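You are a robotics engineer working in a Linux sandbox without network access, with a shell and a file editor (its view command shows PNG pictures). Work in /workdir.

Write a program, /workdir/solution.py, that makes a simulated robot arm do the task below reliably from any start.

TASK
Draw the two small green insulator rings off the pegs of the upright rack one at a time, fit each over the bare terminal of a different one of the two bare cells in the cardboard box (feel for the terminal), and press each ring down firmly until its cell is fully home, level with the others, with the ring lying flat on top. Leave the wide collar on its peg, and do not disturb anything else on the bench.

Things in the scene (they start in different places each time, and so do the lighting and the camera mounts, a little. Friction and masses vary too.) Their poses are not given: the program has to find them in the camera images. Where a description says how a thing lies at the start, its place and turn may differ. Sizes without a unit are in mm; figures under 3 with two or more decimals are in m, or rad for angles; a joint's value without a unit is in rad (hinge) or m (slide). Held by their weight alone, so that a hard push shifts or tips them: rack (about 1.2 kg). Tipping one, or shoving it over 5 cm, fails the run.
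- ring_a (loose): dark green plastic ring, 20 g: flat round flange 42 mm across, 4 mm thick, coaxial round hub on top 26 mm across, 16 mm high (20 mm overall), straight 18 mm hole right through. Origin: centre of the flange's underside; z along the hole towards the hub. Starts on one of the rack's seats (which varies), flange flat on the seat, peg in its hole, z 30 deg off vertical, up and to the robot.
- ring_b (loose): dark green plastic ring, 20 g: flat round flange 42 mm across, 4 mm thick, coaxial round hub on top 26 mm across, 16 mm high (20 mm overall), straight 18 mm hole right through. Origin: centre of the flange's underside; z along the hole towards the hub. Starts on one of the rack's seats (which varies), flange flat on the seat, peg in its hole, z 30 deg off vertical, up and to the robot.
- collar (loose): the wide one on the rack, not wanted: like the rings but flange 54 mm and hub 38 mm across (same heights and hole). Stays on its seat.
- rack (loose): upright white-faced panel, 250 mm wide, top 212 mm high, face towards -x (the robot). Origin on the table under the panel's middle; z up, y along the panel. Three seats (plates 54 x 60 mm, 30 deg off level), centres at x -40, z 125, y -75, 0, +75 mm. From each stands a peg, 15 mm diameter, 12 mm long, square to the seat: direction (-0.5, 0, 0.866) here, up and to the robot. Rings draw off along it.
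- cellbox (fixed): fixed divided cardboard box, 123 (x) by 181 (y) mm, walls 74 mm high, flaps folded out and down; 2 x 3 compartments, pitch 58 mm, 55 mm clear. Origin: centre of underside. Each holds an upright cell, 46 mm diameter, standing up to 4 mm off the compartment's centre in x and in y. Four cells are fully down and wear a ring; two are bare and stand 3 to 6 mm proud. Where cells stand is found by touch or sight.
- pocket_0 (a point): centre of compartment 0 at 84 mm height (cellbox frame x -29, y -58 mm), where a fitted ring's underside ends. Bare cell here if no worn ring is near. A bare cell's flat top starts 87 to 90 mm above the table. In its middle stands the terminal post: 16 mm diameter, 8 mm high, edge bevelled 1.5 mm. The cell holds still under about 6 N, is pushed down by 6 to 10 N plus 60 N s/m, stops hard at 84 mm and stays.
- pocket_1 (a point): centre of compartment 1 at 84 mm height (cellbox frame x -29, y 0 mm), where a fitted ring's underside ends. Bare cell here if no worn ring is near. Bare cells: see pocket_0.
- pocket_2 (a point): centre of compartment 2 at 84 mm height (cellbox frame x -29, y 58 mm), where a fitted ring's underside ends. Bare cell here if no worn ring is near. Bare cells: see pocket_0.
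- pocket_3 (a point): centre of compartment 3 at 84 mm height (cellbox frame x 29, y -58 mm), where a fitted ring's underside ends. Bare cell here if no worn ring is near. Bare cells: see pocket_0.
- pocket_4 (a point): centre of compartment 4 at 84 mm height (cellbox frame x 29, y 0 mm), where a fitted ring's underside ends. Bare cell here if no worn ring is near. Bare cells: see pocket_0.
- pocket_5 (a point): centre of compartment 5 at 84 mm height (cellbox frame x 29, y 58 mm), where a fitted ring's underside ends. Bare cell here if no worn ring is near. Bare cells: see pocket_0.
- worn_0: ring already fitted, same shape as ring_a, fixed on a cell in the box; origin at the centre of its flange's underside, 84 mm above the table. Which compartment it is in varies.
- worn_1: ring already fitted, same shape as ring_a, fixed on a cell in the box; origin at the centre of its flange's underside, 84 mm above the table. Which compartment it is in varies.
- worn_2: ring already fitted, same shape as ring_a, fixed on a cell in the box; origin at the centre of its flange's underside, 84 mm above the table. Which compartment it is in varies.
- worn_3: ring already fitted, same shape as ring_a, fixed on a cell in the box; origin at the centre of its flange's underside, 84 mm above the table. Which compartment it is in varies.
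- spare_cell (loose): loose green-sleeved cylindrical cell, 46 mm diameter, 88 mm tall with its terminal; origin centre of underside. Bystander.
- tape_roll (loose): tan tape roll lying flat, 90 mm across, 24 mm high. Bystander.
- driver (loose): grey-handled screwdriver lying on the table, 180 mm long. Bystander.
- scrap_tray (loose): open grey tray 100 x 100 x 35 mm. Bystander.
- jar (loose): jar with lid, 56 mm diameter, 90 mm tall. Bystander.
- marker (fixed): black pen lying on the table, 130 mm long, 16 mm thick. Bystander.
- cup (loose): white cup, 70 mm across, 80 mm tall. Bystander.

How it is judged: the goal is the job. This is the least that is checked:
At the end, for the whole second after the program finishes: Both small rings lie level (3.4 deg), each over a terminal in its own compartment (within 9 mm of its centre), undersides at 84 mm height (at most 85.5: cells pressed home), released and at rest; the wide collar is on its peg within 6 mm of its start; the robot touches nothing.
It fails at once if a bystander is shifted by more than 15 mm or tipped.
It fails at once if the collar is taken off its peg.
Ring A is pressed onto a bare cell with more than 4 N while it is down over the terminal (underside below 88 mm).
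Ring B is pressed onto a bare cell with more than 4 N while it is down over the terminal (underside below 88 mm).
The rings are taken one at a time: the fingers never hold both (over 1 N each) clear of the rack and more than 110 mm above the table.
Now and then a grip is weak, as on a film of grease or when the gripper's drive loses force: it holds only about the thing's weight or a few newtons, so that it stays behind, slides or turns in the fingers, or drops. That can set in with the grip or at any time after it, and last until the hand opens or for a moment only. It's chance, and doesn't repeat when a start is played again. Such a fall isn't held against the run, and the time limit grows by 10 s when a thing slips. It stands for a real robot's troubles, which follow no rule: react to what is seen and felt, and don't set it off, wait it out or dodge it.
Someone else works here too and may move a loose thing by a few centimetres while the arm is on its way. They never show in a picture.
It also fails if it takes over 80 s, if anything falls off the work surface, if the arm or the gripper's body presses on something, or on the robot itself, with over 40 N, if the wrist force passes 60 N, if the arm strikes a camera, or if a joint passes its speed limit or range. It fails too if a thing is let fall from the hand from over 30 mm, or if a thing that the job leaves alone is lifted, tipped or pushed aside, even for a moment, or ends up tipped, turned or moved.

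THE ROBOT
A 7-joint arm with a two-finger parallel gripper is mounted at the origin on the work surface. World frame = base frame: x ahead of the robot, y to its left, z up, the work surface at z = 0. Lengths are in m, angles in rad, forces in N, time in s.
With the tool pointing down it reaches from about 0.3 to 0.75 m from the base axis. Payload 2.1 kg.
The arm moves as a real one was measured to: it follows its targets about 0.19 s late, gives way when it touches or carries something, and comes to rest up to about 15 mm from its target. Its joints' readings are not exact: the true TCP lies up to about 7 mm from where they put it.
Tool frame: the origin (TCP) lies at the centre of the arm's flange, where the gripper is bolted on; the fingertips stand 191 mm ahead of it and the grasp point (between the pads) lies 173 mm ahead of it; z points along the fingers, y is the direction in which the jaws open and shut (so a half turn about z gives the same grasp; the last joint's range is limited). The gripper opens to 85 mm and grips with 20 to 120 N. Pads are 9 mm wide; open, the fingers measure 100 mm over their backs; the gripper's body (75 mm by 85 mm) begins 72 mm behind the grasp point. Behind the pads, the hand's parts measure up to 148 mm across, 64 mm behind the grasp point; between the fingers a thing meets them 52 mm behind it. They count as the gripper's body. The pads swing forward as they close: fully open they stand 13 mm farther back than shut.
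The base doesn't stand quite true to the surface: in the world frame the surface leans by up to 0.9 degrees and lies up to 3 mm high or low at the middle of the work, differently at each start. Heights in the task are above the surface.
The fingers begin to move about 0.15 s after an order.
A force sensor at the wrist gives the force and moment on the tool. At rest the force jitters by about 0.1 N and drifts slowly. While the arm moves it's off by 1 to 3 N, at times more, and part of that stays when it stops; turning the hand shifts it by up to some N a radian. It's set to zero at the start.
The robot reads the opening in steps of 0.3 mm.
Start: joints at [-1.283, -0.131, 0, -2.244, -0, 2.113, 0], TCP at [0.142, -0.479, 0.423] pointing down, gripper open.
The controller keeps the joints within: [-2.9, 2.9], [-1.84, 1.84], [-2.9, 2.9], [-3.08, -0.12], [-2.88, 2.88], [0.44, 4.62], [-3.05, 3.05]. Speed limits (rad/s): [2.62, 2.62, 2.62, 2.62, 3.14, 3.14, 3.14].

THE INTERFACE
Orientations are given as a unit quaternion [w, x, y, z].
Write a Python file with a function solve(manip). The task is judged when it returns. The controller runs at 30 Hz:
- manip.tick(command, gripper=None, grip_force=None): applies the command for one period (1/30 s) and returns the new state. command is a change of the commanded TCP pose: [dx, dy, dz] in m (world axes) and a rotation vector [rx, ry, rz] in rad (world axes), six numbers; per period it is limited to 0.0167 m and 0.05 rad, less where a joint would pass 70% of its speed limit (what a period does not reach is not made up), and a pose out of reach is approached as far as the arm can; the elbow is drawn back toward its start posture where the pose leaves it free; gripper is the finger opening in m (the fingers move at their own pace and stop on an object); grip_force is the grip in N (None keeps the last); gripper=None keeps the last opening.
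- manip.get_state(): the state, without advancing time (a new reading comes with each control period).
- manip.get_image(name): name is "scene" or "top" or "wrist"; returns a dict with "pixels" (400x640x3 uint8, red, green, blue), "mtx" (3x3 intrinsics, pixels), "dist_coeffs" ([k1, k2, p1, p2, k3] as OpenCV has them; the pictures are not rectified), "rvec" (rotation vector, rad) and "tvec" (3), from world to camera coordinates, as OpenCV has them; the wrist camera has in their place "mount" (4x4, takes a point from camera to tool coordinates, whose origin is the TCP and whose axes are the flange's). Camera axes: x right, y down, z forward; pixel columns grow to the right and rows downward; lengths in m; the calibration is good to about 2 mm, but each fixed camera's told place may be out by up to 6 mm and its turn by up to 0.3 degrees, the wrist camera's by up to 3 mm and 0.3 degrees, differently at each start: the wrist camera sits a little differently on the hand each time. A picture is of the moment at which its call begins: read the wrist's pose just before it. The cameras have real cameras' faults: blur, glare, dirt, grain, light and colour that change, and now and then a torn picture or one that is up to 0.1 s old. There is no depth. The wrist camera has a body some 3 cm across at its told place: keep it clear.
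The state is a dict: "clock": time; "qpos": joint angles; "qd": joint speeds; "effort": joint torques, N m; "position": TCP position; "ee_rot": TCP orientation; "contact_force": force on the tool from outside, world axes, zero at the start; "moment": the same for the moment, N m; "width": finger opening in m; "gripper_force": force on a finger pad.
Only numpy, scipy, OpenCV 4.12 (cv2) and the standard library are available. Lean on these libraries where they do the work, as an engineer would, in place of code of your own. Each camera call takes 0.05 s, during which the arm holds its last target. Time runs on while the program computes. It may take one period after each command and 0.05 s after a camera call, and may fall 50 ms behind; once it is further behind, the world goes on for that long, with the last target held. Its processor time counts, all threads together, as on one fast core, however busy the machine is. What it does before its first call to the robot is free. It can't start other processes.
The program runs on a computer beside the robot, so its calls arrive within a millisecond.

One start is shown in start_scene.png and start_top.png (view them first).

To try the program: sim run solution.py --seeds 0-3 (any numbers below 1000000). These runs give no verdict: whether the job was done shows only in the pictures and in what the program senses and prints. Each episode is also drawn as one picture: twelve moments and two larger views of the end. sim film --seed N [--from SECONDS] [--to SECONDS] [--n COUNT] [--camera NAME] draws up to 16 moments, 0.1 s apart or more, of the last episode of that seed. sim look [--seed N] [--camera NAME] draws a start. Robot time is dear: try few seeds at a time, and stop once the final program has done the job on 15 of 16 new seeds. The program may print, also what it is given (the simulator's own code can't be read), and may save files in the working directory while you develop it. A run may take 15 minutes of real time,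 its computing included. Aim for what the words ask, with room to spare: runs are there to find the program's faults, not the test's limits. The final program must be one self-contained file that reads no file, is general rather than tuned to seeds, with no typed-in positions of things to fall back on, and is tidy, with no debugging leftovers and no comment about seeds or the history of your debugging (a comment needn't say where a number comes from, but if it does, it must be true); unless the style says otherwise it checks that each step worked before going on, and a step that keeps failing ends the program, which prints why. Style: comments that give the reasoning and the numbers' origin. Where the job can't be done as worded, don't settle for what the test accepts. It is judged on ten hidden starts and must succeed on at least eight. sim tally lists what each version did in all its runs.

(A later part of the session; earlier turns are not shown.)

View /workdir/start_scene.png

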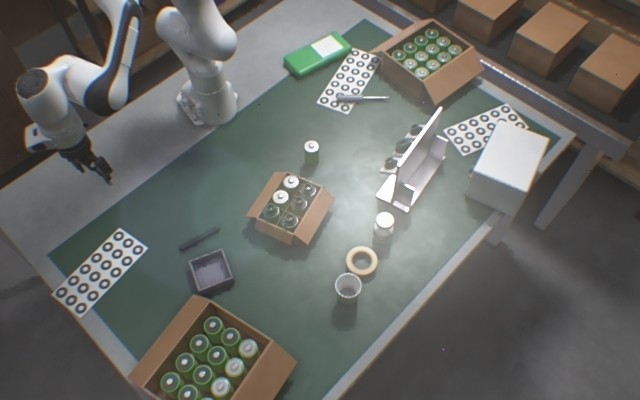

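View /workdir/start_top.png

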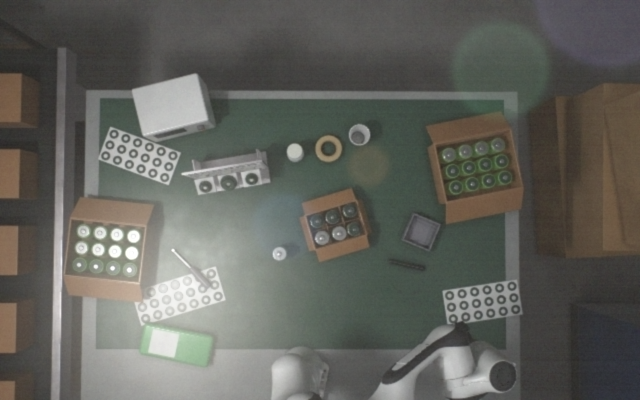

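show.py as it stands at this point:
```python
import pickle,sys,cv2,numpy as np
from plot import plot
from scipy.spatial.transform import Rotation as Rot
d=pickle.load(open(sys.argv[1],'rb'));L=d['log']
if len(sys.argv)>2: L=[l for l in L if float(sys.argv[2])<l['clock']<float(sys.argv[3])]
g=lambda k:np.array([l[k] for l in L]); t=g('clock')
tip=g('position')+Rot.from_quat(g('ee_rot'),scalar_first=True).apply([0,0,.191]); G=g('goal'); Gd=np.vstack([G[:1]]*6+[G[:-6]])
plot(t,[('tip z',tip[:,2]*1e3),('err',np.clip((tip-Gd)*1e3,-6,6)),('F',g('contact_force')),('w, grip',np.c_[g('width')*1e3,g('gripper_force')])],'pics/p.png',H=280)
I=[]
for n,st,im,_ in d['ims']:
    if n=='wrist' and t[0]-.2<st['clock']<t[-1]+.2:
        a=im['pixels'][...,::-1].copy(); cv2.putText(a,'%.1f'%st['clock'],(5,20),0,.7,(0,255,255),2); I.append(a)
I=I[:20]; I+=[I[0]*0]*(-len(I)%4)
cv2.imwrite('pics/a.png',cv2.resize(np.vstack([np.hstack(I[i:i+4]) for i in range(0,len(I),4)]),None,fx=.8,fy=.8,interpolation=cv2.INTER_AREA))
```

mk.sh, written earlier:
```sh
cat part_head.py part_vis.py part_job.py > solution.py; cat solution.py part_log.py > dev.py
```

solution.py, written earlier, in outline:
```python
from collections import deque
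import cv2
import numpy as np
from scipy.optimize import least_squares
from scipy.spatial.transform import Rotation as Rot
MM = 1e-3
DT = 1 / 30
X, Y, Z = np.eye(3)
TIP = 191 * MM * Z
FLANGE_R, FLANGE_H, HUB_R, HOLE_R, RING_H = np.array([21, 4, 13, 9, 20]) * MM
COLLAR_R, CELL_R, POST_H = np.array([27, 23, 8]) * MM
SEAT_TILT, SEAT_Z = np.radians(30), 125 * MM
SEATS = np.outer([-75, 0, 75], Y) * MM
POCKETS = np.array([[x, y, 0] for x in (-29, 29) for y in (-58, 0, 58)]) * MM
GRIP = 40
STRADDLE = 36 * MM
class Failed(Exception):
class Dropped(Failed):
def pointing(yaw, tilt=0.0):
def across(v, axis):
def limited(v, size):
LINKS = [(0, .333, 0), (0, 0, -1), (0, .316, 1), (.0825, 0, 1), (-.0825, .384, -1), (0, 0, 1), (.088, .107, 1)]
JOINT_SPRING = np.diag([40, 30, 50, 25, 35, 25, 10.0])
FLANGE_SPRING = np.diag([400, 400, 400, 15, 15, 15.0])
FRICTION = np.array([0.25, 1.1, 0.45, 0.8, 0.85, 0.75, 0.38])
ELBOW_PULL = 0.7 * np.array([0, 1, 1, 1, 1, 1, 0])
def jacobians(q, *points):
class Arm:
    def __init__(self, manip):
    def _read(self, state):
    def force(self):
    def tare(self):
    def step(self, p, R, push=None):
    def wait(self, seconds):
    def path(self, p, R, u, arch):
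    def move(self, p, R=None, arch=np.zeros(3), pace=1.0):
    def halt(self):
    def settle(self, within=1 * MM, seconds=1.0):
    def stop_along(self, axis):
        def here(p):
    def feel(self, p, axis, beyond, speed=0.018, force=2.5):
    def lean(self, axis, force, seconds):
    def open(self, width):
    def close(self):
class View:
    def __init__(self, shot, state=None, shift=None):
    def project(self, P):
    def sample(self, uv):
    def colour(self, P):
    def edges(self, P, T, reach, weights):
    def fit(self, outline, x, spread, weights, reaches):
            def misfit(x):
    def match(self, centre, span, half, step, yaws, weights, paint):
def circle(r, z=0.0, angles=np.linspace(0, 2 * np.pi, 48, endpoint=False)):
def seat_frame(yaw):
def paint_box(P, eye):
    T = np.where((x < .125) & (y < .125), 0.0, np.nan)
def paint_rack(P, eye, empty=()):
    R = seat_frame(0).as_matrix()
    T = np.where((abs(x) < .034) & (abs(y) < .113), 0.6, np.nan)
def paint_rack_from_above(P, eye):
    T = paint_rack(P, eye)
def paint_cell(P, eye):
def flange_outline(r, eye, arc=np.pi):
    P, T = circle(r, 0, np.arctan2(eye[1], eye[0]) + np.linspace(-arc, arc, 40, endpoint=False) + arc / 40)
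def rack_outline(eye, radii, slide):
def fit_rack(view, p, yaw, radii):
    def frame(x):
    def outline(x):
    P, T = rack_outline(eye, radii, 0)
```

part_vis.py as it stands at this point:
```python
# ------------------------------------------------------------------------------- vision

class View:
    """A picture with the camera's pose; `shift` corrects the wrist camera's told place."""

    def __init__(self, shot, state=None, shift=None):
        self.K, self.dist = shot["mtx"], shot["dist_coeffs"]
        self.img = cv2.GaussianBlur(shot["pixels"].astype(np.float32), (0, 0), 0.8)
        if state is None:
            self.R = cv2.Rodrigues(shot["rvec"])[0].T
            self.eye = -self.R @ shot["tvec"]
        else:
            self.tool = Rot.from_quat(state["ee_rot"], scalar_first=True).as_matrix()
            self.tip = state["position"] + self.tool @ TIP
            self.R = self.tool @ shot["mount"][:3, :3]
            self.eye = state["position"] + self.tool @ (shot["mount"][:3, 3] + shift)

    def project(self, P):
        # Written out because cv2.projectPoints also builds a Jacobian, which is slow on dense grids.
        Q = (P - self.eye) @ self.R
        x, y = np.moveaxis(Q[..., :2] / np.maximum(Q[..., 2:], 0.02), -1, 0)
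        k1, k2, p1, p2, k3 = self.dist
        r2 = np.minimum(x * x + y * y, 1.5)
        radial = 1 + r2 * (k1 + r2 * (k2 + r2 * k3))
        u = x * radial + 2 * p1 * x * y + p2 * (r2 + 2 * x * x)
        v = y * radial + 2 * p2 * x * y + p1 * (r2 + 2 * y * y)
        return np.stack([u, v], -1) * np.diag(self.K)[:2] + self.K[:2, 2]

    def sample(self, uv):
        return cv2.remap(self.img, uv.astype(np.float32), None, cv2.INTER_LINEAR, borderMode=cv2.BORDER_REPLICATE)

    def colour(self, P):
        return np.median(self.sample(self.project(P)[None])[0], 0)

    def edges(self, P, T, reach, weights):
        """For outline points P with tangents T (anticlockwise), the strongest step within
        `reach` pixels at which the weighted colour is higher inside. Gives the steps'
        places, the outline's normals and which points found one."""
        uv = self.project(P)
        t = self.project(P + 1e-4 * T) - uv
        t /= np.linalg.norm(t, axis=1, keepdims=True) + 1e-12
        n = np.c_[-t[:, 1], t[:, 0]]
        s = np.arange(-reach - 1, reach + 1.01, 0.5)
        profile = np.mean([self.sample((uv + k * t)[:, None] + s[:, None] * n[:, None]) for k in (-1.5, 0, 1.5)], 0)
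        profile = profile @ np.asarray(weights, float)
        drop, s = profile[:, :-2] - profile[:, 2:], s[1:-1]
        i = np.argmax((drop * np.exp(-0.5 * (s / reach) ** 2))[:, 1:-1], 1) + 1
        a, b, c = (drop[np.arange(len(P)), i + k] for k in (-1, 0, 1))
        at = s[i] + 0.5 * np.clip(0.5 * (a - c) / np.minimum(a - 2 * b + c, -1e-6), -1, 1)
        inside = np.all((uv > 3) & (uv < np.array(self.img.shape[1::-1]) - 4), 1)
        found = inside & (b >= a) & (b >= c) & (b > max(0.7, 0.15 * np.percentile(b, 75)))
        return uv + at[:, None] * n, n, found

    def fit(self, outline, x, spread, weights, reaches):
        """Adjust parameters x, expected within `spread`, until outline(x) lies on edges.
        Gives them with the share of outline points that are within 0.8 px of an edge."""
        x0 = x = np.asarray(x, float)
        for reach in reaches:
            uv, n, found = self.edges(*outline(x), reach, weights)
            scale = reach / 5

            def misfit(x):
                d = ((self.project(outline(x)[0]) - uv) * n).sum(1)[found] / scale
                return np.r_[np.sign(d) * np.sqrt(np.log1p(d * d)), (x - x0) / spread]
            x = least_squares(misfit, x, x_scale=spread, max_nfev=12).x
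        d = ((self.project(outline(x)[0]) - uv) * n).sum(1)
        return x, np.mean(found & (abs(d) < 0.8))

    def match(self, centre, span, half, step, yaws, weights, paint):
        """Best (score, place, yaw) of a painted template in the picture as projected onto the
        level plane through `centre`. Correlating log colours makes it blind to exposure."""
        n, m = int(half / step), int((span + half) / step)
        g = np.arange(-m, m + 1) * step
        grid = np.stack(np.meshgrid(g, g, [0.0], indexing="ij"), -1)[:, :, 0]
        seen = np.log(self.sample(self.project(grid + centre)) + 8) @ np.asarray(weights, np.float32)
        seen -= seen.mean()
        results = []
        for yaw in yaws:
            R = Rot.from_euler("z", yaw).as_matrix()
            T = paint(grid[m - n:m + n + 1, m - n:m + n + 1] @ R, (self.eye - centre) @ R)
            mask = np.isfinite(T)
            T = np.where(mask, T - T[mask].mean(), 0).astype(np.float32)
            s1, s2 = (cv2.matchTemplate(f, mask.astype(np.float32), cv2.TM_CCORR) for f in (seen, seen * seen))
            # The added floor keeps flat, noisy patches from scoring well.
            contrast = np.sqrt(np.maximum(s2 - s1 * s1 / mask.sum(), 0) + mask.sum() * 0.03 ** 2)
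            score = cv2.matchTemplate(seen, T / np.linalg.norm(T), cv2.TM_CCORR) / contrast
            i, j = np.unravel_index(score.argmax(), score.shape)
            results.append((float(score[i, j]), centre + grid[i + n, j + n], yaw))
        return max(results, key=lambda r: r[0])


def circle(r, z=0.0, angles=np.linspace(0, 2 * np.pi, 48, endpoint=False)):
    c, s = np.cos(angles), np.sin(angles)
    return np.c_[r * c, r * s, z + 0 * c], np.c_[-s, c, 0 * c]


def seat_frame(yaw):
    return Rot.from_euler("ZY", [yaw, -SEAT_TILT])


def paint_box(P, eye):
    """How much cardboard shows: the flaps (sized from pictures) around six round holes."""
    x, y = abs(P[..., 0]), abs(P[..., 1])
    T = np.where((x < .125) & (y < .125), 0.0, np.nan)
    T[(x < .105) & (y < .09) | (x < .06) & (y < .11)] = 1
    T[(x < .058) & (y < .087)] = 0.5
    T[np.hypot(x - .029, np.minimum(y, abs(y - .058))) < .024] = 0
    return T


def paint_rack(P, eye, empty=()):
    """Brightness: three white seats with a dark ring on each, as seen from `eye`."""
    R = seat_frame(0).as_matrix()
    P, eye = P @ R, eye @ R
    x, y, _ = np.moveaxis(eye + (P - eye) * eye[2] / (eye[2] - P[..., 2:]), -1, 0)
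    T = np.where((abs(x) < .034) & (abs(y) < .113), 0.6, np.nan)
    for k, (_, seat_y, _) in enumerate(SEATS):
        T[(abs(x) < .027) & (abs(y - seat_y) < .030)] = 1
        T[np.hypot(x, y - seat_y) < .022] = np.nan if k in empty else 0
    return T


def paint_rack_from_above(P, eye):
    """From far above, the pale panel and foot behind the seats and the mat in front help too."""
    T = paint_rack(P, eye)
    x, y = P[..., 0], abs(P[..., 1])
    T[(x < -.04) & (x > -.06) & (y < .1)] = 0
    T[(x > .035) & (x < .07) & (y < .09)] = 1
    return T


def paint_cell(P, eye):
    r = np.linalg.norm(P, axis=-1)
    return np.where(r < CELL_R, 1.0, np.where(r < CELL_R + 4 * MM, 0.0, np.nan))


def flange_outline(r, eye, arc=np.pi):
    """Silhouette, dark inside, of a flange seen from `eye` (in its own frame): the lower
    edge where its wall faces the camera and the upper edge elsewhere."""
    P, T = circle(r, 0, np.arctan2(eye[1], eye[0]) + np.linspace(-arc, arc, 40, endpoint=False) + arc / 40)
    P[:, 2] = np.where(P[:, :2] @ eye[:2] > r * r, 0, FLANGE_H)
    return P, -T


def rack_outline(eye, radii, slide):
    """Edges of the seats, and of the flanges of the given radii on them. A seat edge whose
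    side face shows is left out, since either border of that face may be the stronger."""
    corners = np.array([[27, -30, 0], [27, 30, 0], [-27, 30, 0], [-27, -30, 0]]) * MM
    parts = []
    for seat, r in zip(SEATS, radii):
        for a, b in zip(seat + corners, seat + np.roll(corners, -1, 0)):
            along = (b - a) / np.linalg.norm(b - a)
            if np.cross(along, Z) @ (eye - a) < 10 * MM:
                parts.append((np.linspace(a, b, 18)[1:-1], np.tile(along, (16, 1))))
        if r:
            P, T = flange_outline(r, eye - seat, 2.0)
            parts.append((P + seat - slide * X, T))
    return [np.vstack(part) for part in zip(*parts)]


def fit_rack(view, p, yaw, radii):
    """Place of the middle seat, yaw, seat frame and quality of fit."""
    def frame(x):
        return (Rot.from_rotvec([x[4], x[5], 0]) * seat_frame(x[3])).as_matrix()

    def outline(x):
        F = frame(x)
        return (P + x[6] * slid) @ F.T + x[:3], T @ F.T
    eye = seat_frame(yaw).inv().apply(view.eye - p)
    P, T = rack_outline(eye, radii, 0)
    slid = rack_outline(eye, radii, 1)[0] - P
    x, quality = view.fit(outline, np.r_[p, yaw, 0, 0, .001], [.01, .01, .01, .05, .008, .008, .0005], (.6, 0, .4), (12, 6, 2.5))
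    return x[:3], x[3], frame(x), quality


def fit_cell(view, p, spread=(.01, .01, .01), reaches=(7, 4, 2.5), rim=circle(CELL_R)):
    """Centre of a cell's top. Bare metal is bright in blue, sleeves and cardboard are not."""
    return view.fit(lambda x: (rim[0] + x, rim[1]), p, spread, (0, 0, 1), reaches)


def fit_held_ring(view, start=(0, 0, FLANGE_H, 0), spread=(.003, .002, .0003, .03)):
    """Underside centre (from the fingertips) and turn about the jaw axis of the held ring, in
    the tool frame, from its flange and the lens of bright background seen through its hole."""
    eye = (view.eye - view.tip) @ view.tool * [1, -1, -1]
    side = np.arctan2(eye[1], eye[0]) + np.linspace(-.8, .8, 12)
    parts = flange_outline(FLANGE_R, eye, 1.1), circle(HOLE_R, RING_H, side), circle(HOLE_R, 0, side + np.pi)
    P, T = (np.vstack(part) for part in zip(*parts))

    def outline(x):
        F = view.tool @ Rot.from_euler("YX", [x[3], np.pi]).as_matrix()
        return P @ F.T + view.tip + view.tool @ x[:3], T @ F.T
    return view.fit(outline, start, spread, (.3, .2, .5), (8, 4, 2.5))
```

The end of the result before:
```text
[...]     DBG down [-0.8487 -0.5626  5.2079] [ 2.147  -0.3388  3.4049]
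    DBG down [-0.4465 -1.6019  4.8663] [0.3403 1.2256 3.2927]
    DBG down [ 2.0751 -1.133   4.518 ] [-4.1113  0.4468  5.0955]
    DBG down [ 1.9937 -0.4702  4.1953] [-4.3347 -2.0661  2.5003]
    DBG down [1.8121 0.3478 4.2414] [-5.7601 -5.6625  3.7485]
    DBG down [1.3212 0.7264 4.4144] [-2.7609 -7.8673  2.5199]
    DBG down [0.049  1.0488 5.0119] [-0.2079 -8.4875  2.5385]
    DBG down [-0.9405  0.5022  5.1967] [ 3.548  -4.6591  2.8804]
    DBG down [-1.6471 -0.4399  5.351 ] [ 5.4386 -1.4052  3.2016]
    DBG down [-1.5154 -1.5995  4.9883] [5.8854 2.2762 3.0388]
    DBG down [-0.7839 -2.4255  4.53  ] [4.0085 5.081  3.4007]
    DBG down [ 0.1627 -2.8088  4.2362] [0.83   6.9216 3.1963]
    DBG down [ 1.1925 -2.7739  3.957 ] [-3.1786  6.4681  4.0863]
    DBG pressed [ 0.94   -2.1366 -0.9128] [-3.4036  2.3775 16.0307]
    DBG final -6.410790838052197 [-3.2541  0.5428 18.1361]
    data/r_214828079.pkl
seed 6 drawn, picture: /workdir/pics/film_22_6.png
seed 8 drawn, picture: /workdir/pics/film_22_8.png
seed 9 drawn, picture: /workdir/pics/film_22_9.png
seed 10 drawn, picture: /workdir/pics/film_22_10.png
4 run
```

```bash
cd /workdir; python3 show.py data/r_214885062.pkl 0 36; cp pics/a.png pics/a1.png; cp pics/p.png pics/p1.png; python3 show.py data/r_214828079.pkl 22 56; sim film --seed 6 --from 16 --to 30 --n 8 --camera wrist
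```

View /workdir/pics/a1.png

View /workdir/pics/a.png

View /workdir/pics/p.png

```text
picture: /workdir/pics/part_0_6.png
```

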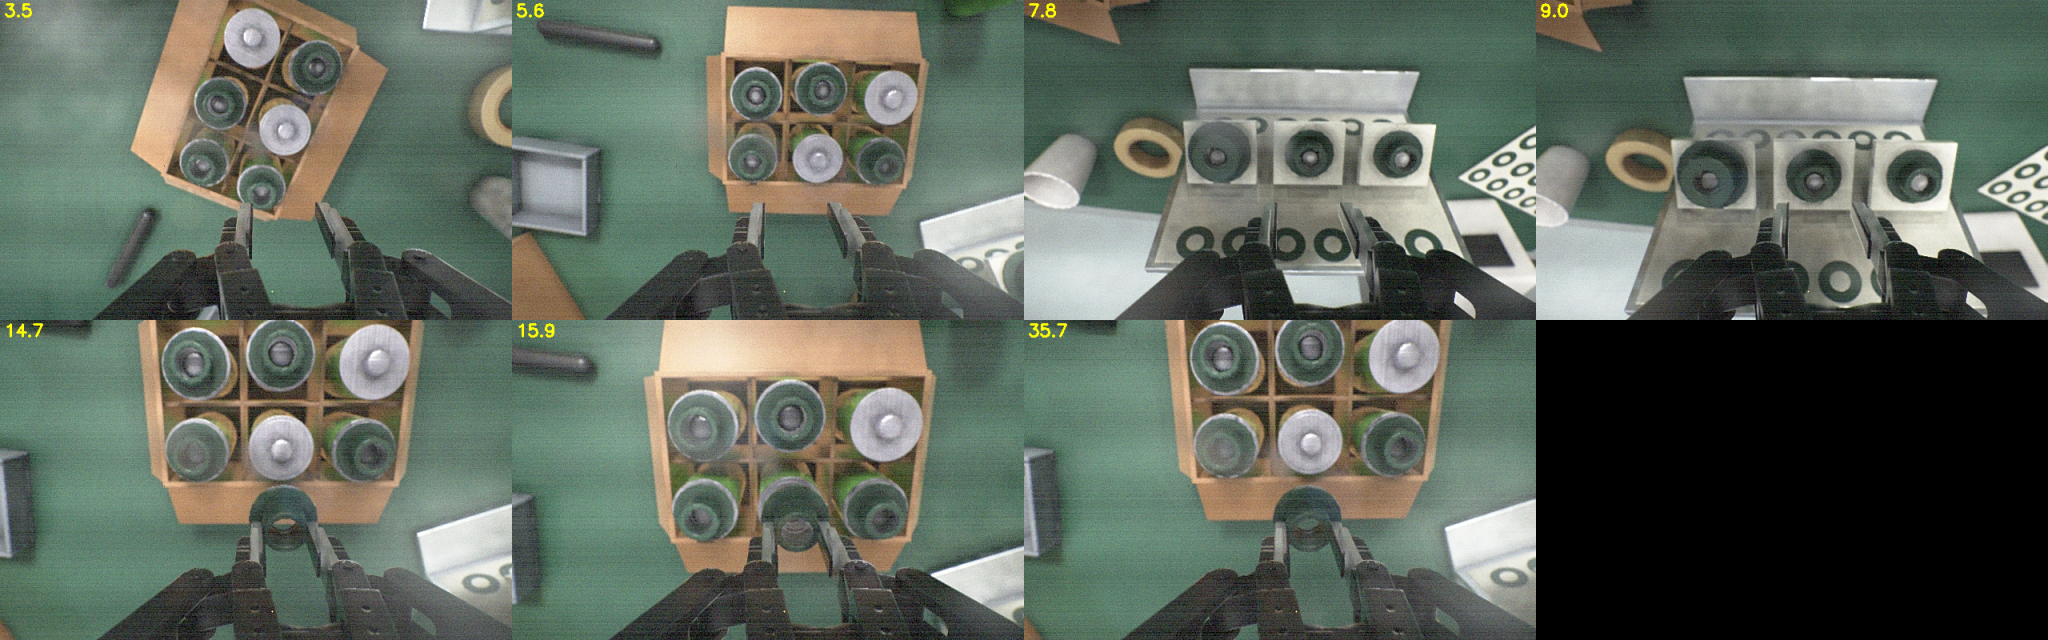

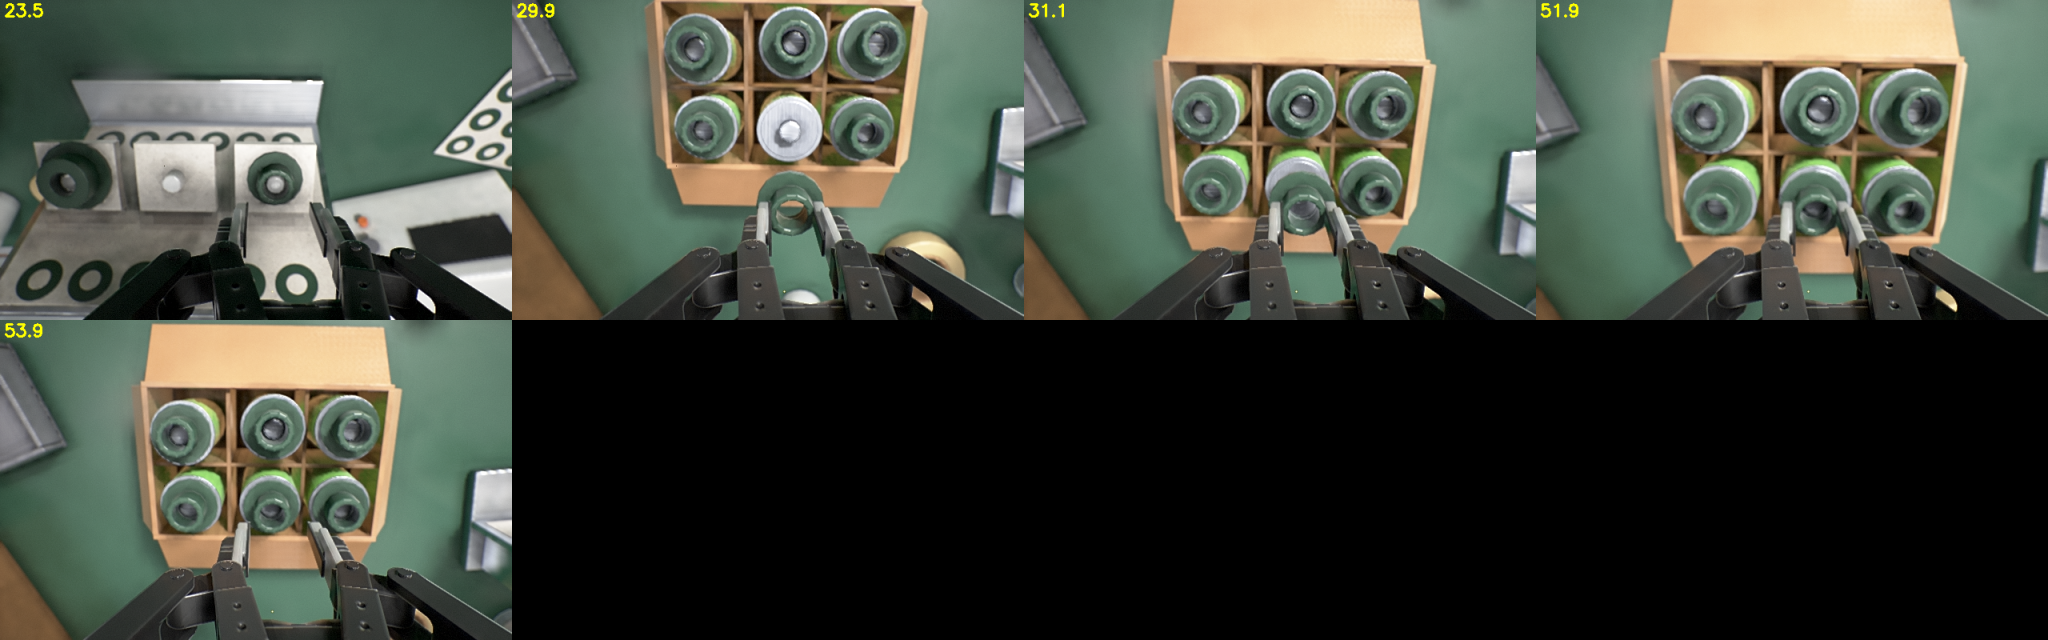

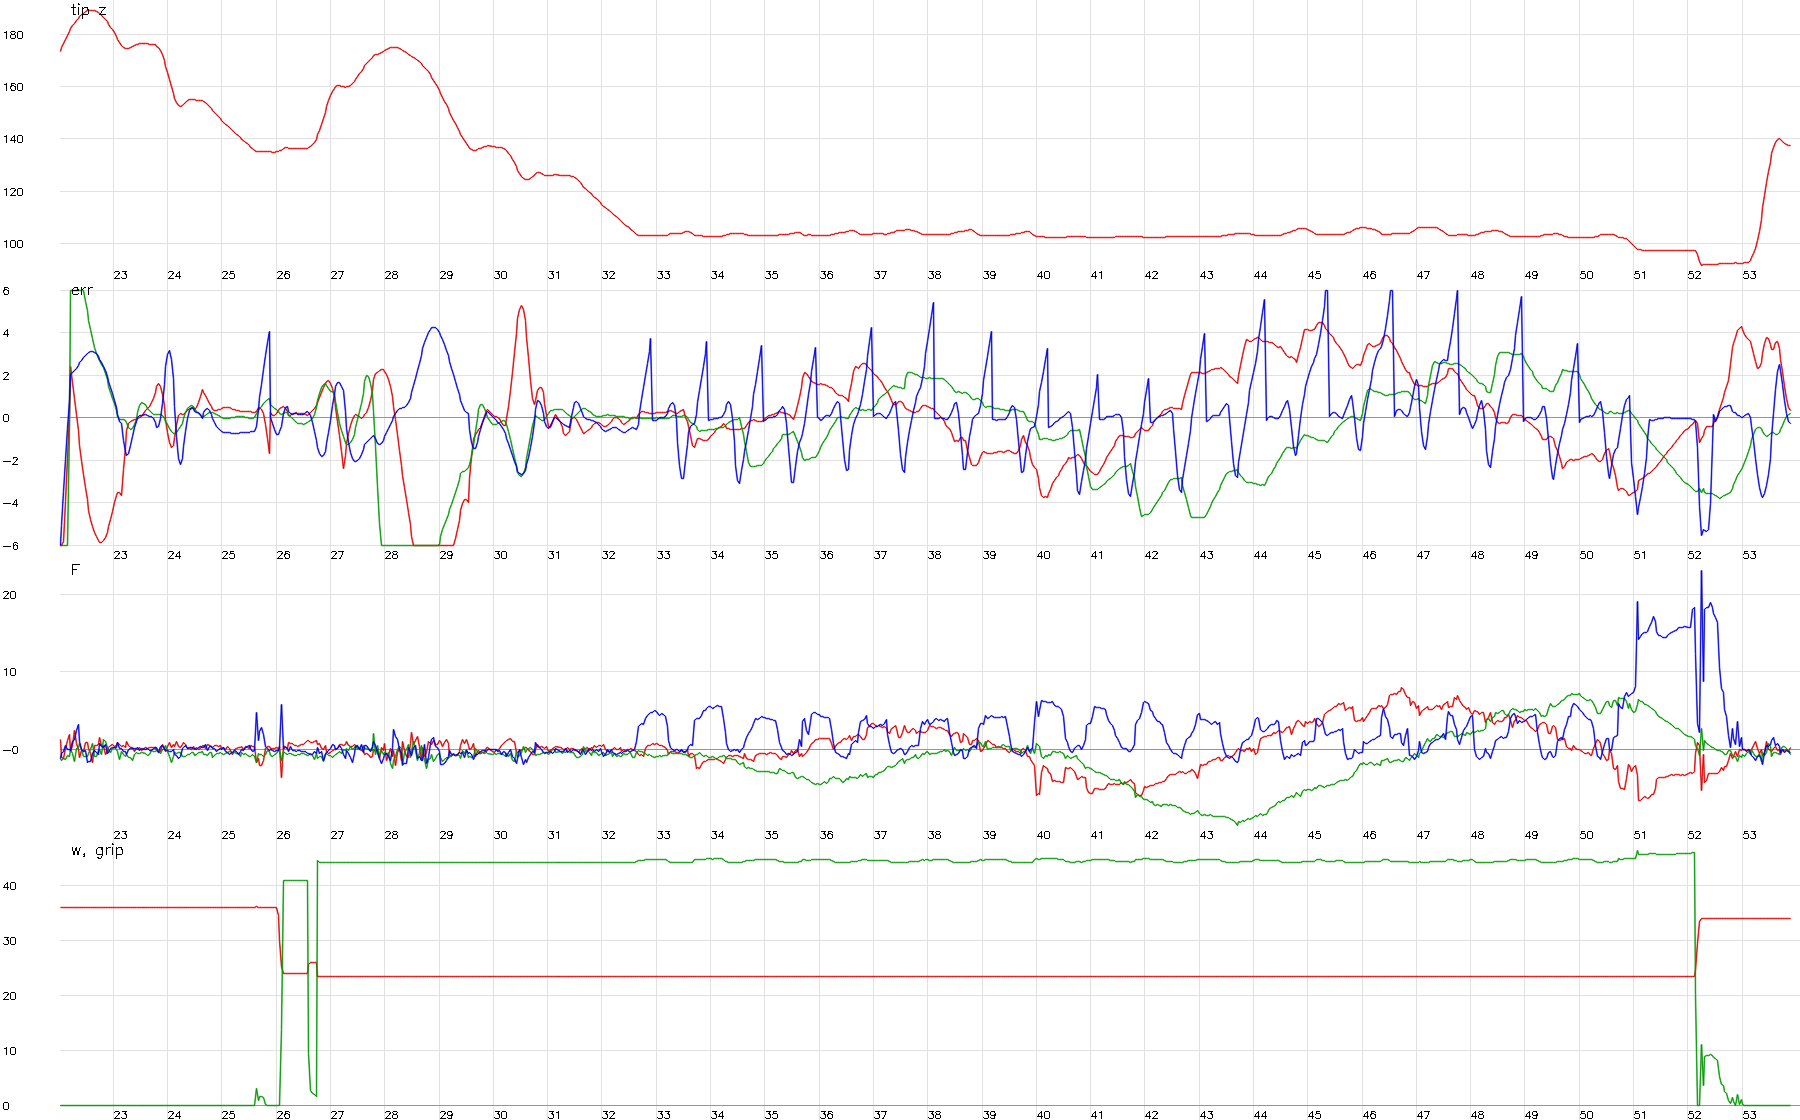

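```bash
cd /workdir; cat > v8.py <<'E'
import pickle,glob,cv2,numpy as np
C=[]
for f in ['data/r_214885062.pkl','data/r_214828079.pkl','data/r_214803033.pkl','data/r_214799908.pkl']:
    d=pickle.load(open(f,'rb')); n=0
    for nm,st,sh,shift in d['ims']:
        if nm=='wrist' and .02<st['width']<.03 and n<5:
            a=cv2.resize(sh['pixels'][195:315,295:410,::-1],None,fx=3.5,fy=3.5,interpolation=cv2.INTER_CUBIC); cv2.putText(a,'%s %.1f'%(f[-9:-4],st['clock']),(5,20),0,.6,(0,255,255),2);C.append(a);n+=1
C+=[C[0]*0]*(-len(C)%5)
cv2.imwrite('pics/a.png',np.vstack([np.hstack(C[i:i+5]) for i in range(0,len(C),5)]))
E
python3 v8.py; python3 - <<'E'
import pickle,numpy as np
L=pickle.load(open('/workdir/data/r_214885062.pkl','rb'))['log']
print([(round(l['clock'],2),round(l['width']*1e3,1),round(l['gripper_force'],1)) for l in L if 11<l['clock']<14][::2])
E
```

View /workdir/pics/a.png

```text
[(11.01, 35.9, 0.0), (11.07, 35.9, 0.0), (11.14, 35.9, 0.0), (11.21, 35.9, 0.0), (11.28, 35.9, 0.0), (11.34, 36.1, 0.1), (11.41, 36.1, 0.8), (11.47, 35.9, 0.0), (11.54, 35.9, 0.0), (11.61, 35.9, 0.0), (11.68, 34.5, 0.0), (11.74, 25.3, 14.0), (11.81, 23.9, 40.7), (11.88, 23.9, 40.7), (11.94, 23.9, 40.7), (12.01, 23.9, 40.7), (12.07, 23.9, 40.7), (12.14, 23.9, 40.7), (12.21, 23.9, 40.7), (12.28, 23.9, 40.7), (12.34, 23.9, 40.7), (12.41, 23.9, 40.7), (12.47, 23.9, 40.7), (12.54, 23.9, 40.7), (12.61, 23.9, 40.7), (12.68, 23.9, 40.7), (12.74, 23.9, 40.7), (12.81, 23.9, 40.7), (12.88, 23.9, 40.7), (12.94, 23.9, 40.7), (13.01, 23.9, 40.7), (13.07, 23.9, 40.7), (13.14, 23.9, 40.7), (13.21, 23.9, 40.7), (13.28, 23.9, 40.7), (13.34, 25.6, 8.4), (13.41, 25.9, 1.8), (13.47, 23.1, 43.8), (13.54, 23.1, 43.8), (13.61, 23.1, 43.8), (13.68, 23.1, 43.8), (13.74, 23.1, 43.8), (13.81, 23.1, 43.8), (13.88, 23.1, 43.8), (13.94, 23.1, 43.8)]
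```

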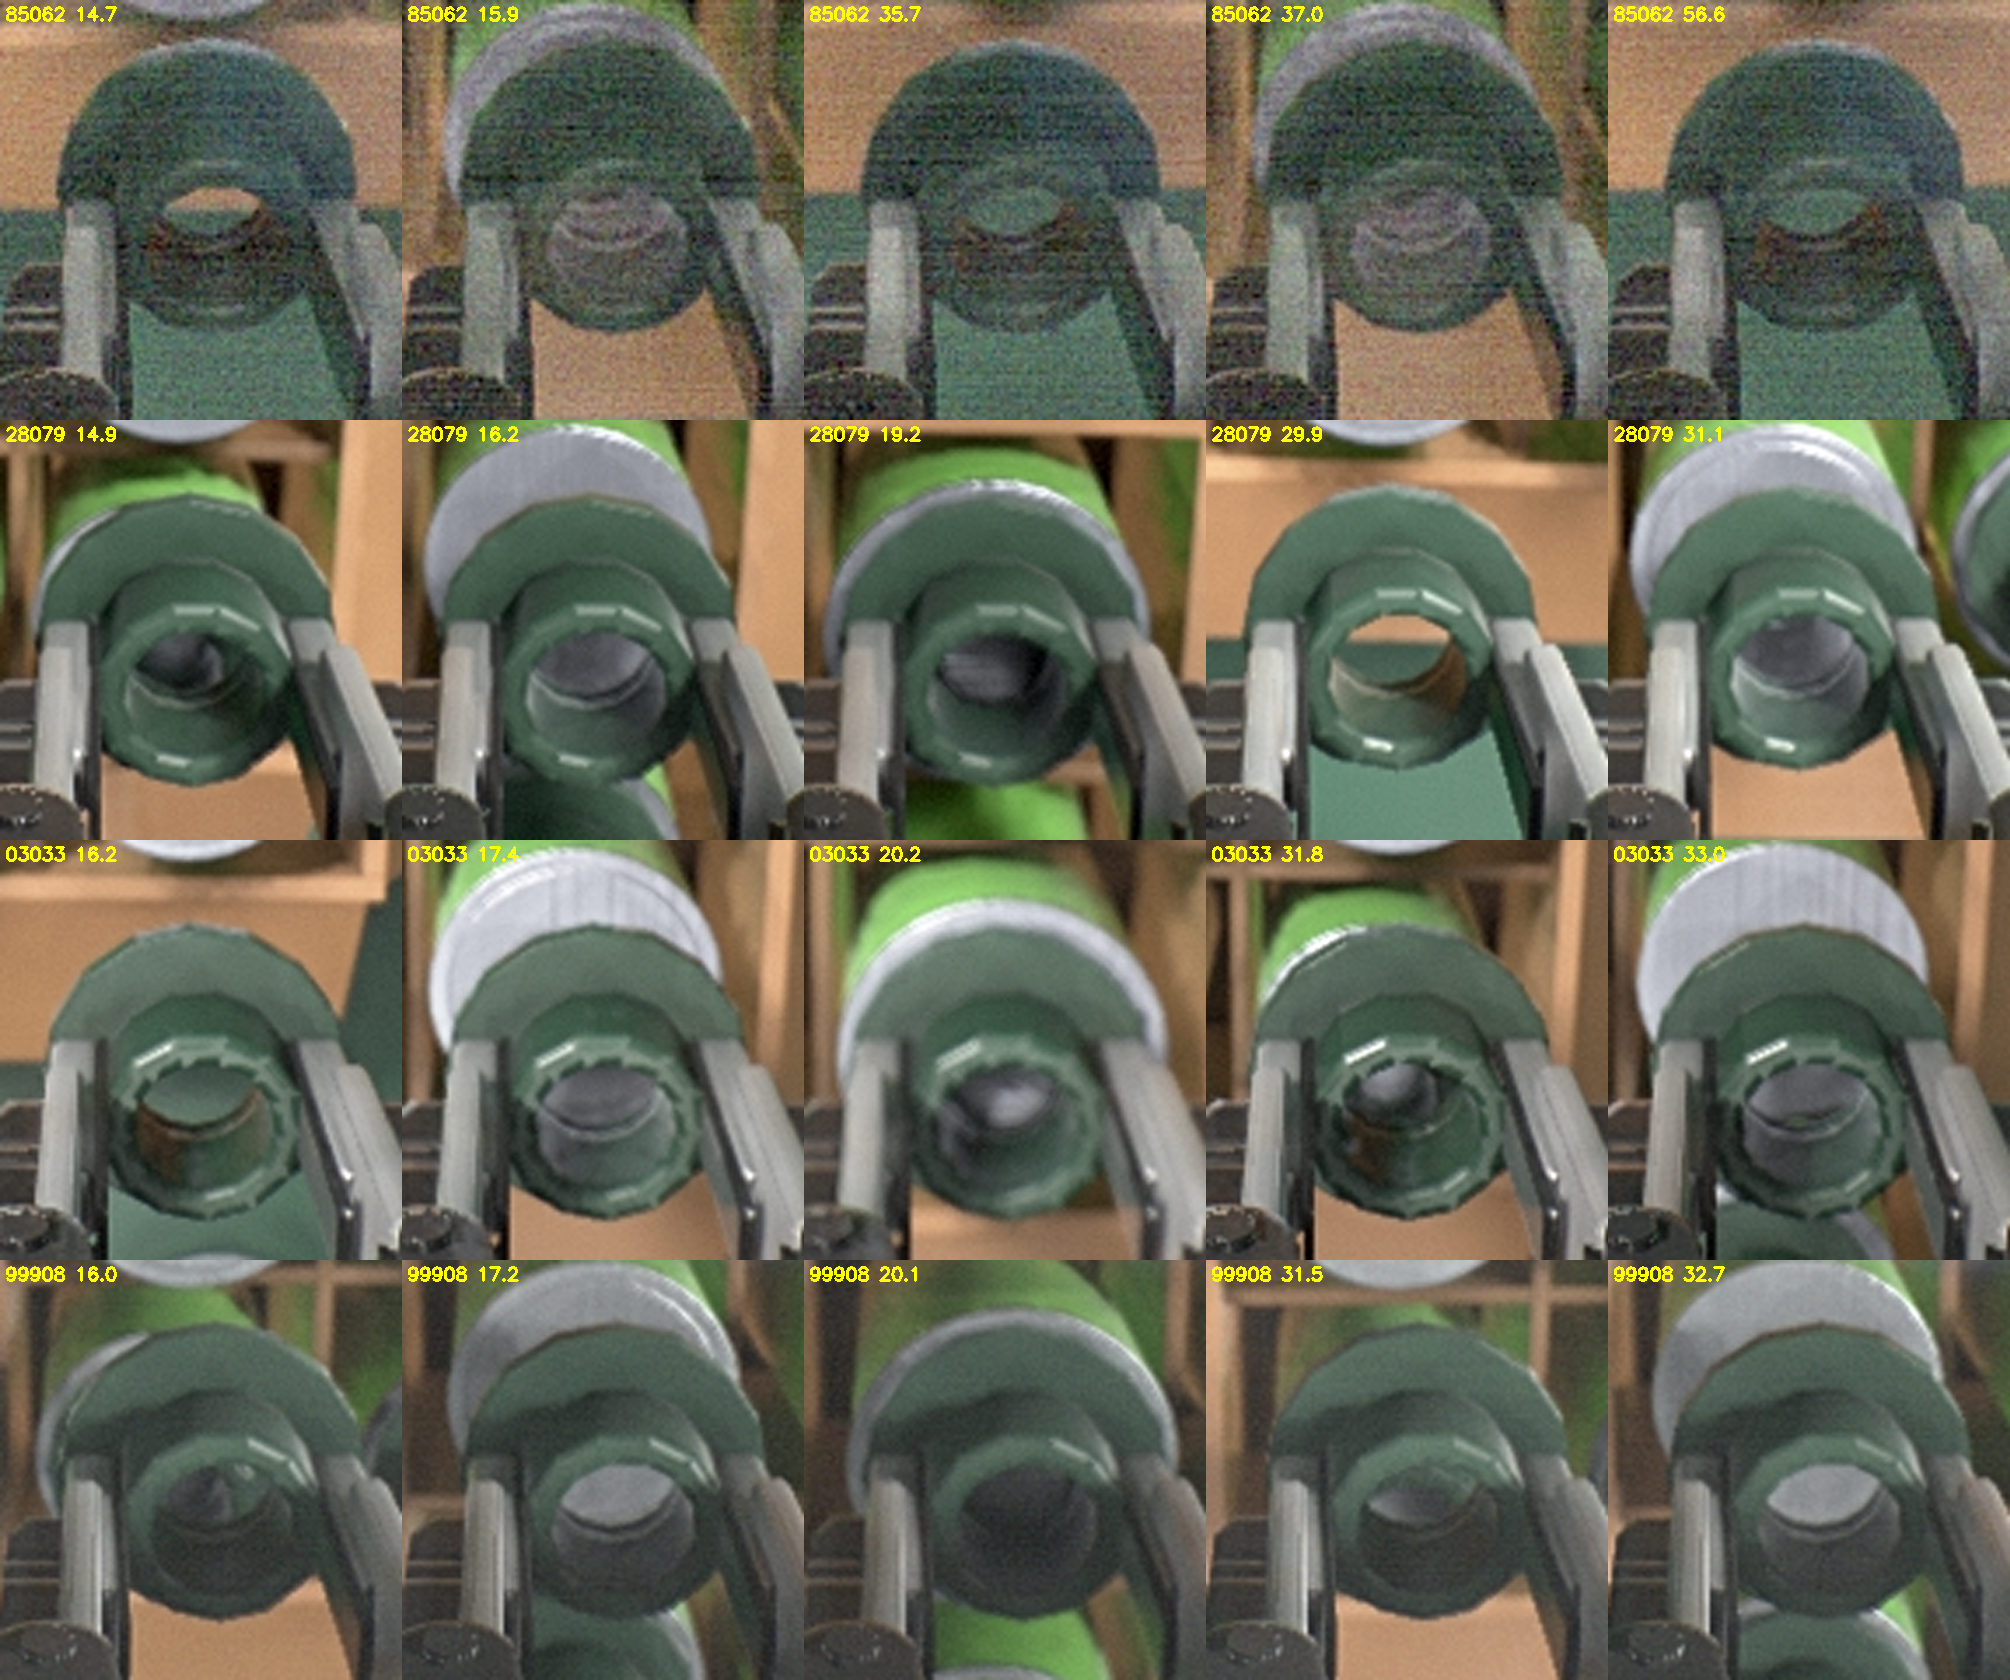

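```bash
cd /workdir; python3 - <<'E'
s=open('part_vis.py').read()
s=s.replace('''        profile = profile @ np.asarray(weights, float)
        drop, s = profile[:, :-2] - profile[:, 2:], s[1:-1]
''','''        drop, s = profile[:, :-2] - profile[:, 2:], s[1:-1]
        drop = np.linalg.norm(drop, axis=-1) / np.sqrt(3) if weights is None else drop @ np.asarray(weights, float)
''')
a=s.index("def fit_held_ring")
s=s[:a]+'''def fit_held_ring(view, place, start, spread):
    """Fit the ring between the fingers. place(x) gives its underside's centre, from the
    fingertips in the tool frame, and its turn about the jaw axis."""
    eye = (view.eye - view.tip) @ view.tool * [1, -1, -1]
    near = np.arctan2(eye[1], eye[0]) + np.linspace(-1, 1, 14)
    parts = (flange_outline(FLANGE_R, eye, 1.3), circle(HUB_R + HB, RING_H, near * 1 + np.pi),
             circle(HOLE_R, RING_H, near), circle(HOLE_R, 0, near + np.pi))
    P, T = (np.vstack(part) for part in zip(*parts))

    def outline(x):
        centre, turn = place(x)
        F = view.tool @ Rot.from_euler("YX", [turn, np.pi]).as_matrix()
        return P @ F.T + view.tip + view.tool @ centre, T @ F.T
    return view.fit(outline, start, spread, None, (6, 3.5, 2.5))
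HB=0


'''
open('part_vis.py','w').write(s)
E
sh mk.sh; cat > v9.py <<'E'
from solution import *
import pickle,glob
np.set_printoptions(precision=1,suppress=True,linewidth=200)
C=[]
for f in sorted(glob.glob('data/r_*')):
    d=pickle.load(open(f,'rb')); n=0; print(f)
    for nm,st,sh,shift in d['ims']:
        if nm=='wrist' and .02<st['width']<.03 and n<8:
            v=View(sh,st,shift);n+=1; pl=lambda x:(x[:3],x[3])
            x,q=max((fit_held_ring(v,pl,[a,0,.004,0],[.003,.002,.0001,.02]) for a in (-.004,0,.002)),key=lambda r:r[1])
            y,r=max((fit_held_ring(v,pl,x+[0,0,0,a],[.003,.002,.01,.2]) for a in (-.2,0,.2)),key=lambda r:r[1])
            print('  %.1f'%st['clock'],x[:3]*1e3,np.degrees(x[3:]),'%.2f'%q,'|',y[:3]*1e3,np.degrees(y[3:]),'%.2f'%r)
E
python3 v9.py
```

```text
data/r_214432087.pkl
  12.4 [ 2.2 -0.5  4. ] [1.5] 0.45 | [ 2.1 -0.4  1.4] [15.2] 0.59
  28.0 [ 1.4 -0.5  4. ] [1.4] 0.59 | [ 1.2 -0.6  1.2] [16.3] 0.62
data/r_214527923.pkl
  12.2 [1.  0.2 4. ] [4.8] 0.60 | [1.1 0.1 3.9] [5.6] 0.63
  13.2 [ 1.2 -0.1  4. ] [5.] 0.60 | [ 2.3 -0.3  6.3] [14.5] 0.67
  15.6 [0.2 0.1 4. ] [2.9] 0.49 | [ 1.9 -0.3 10.1] [1.] 0.89
  16.9 [0.2 0.1 4. ] [3.] 0.40 | [ 2.  -0.3 10. ] [1.3] 0.84
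  27.4 [0.6 0.1 4. ] [4.6] 0.63 | [0.1 0.1 0.8] [15.1] 0.68
  28.4 [ 0.7 -0.   4. ] [3.9] 0.46 | [ 1.5 -0.2  5.3] [14.3] 0.73
  30.9 [-0.2  0.1  4. ] [2.9] 0.56 | [ 1.1 -0.2  9.1] [1.1] 0.77
  32.1 [-0.5  0.1  4. ] [2.4] 0.49 | [ 1.  -0.2  8.3] [1.6] 0.91
data/r_214535707.pkl
  11.3 [ 1.3 -0.2  4. ] [1.4] 0.43 | [ 0.8 -0.3 -0. ] [16.3] 0.62
  12.4 [ 1.9 -0.3  4. ] [5.1] 0.63 | [ 4.2 -1.  12.3] [1.2] 0.79
  14.5 [ 1.7 -0.2  4. ] [3.8] 0.54 | [ 1.1 -0.1  1.7] [5.4] 0.65
  15.6 [ 0.7 -0.3  4. ] [2.1] 0.61 | [ 1.4 -0.3  5.7] [2.4] 0.61
  25.5 [ 1.4 -0.4  4. ] [2.1] 0.52 | [ 1.  -0.4  1. ] [13.8] 0.62
  26.6 [ 2.4 -0.4  4. ] [4.9] 0.61 | [ 2.4 -0.4  3.6] [5.7] 0.66
  29.3 [ 2.1 -0.3  4. ] [4.2] 0.46 | [ 4.  -0.8 11.7] [0.4] 0.70
  30.5 [ 1.4 -0.3  4. ] [2.] 0.51 | [ 2.9 -0.5  7.6] [3.] 0.62
data/r_214799908.pkl
  16.0 [-0.6  0.3  4. ] [-0.6] 0.52 | [ 1.  -0.3  7.6] [-0.2] 0.65
  17.2 [-0.4 -0.2  4.1] [-0.3] 0.61 | [ 1.2 -0.3  8.1] [-0.3] 0.87
  20.1 [ 0.3 -0.3  4. ] [1.9] 0.44 | [ 2.  -0.4  8.5] [2.6] 0.54
  31.5 [-0.5  0.   4. ] [1.1] 0.48 | [ 1.3 -0.4  7.7] [0.5] 0.56
  32.7 [ 0.1 -0.1  4.1] [0.3] 0.57 | [ 1.3 -0.3  7.7] [-0.4] 0.85
  35.8 [ 0.3 -0.8  4. ] [1.3] 0.45 | [ 1.8 -0.9  9.1] [-0.4] 0.54
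data/r_214803033.pkl
  16.2 [1.5 0.2 4.1] [4.8] 0.51 | [ 3.1 -0.3 10. ] [0.9] 0.71
  17.4 [1.3 0.1 4. ] [3.] 0.52 | [ 2.5 -0.1  6.7] [5.5] 0.80
  20.2 [ 1.3 -0.3  4. ] [0.4] 0.34 | [ 3.  -0.2  8. ] [4.2] 0.60
  31.8 [2.3 0.2 4. ] [3.1] 0.56 | [3.1 0.1 5.9] [5.5] 0.71
  33.0 [2.1 0.2 4. ] [5.] 0.74 | [2.5 0.1 4.9] [5.3] 0.79
  36.0 [-0.7 -0.2  4. ] [1.6] 0.45 | [-2.5  1.1 -1.7] [3.2] 0.45
data/r_214828079.pkl
  14.9 [ 0.5 -0.7  4. ] [2.8] 0.63 | [ 1.6 -0.7  8.1] [1.4] 0.70
  16.2 [ 0.5 -0.3  4. ] [1.7] 0.56 | [ 1.8 -0.5  8.5] [0.7] 0.67
  19.2 [ 0.2 -0.5  4. ] [1.4] 0.35 | [ 2.4 -0.5  8.6] [2.2] 0.63
  29.9 [0.5 0.3 4. ] [-0.9] 0.49 | [ 3.1 -0.4 12.3] [3.8] 0.68
  31.1 [-0.2 -0.5  4. ] [1.9] 0.45 | [ 2.4 -0.2 10.2] [5.8] 0.63
  51.9 [-4.5 -1.4  4. ] [-1.1] 0.45 | [-6.  -0.9 -2.1] [1.2] 0.45
data/r_214885062.pkl
  14.7 [-3.4 -0.1  4. ] [-3.3] 0.46 | [-1.9 -0.4  9.3] [6.1] 0.55
  15.9 [-4.   0.1  4. ] [0.] 0.55 | [-1.4 -0.4 12.8] [-0.] 0.71
  35.7 [-3.6  0.3  4. ] [0.8] 0.52 | [-0.8 -0.7 15.9] [-4.2] 0.71
  37.0 [-3.9  0.   4. ] [0.7] 0.54 | [-1.4 -0.5 12.6] [1.4] 0.67
  56.6 [-3.7  0.4  4. ] [0.3] 0.55 | [-1.  -0.7 15.5] [-4.5] 0.83
  57.8 [-4.  -0.1  4. ] [0.2] 0.54 | [-2.5 -0.4  7.5] [9.7] 0.72
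  77.5 [-3.7  0.1  4. ] [0.4] 0.45 | [-0.9 -0.8 16. ] [-4.7] 0.73
  78.7 [-4.1 -0.4  4. ] [-0.3] 0.55 | [-2.3 -0.6  8.3] [9.7] 0.65
```

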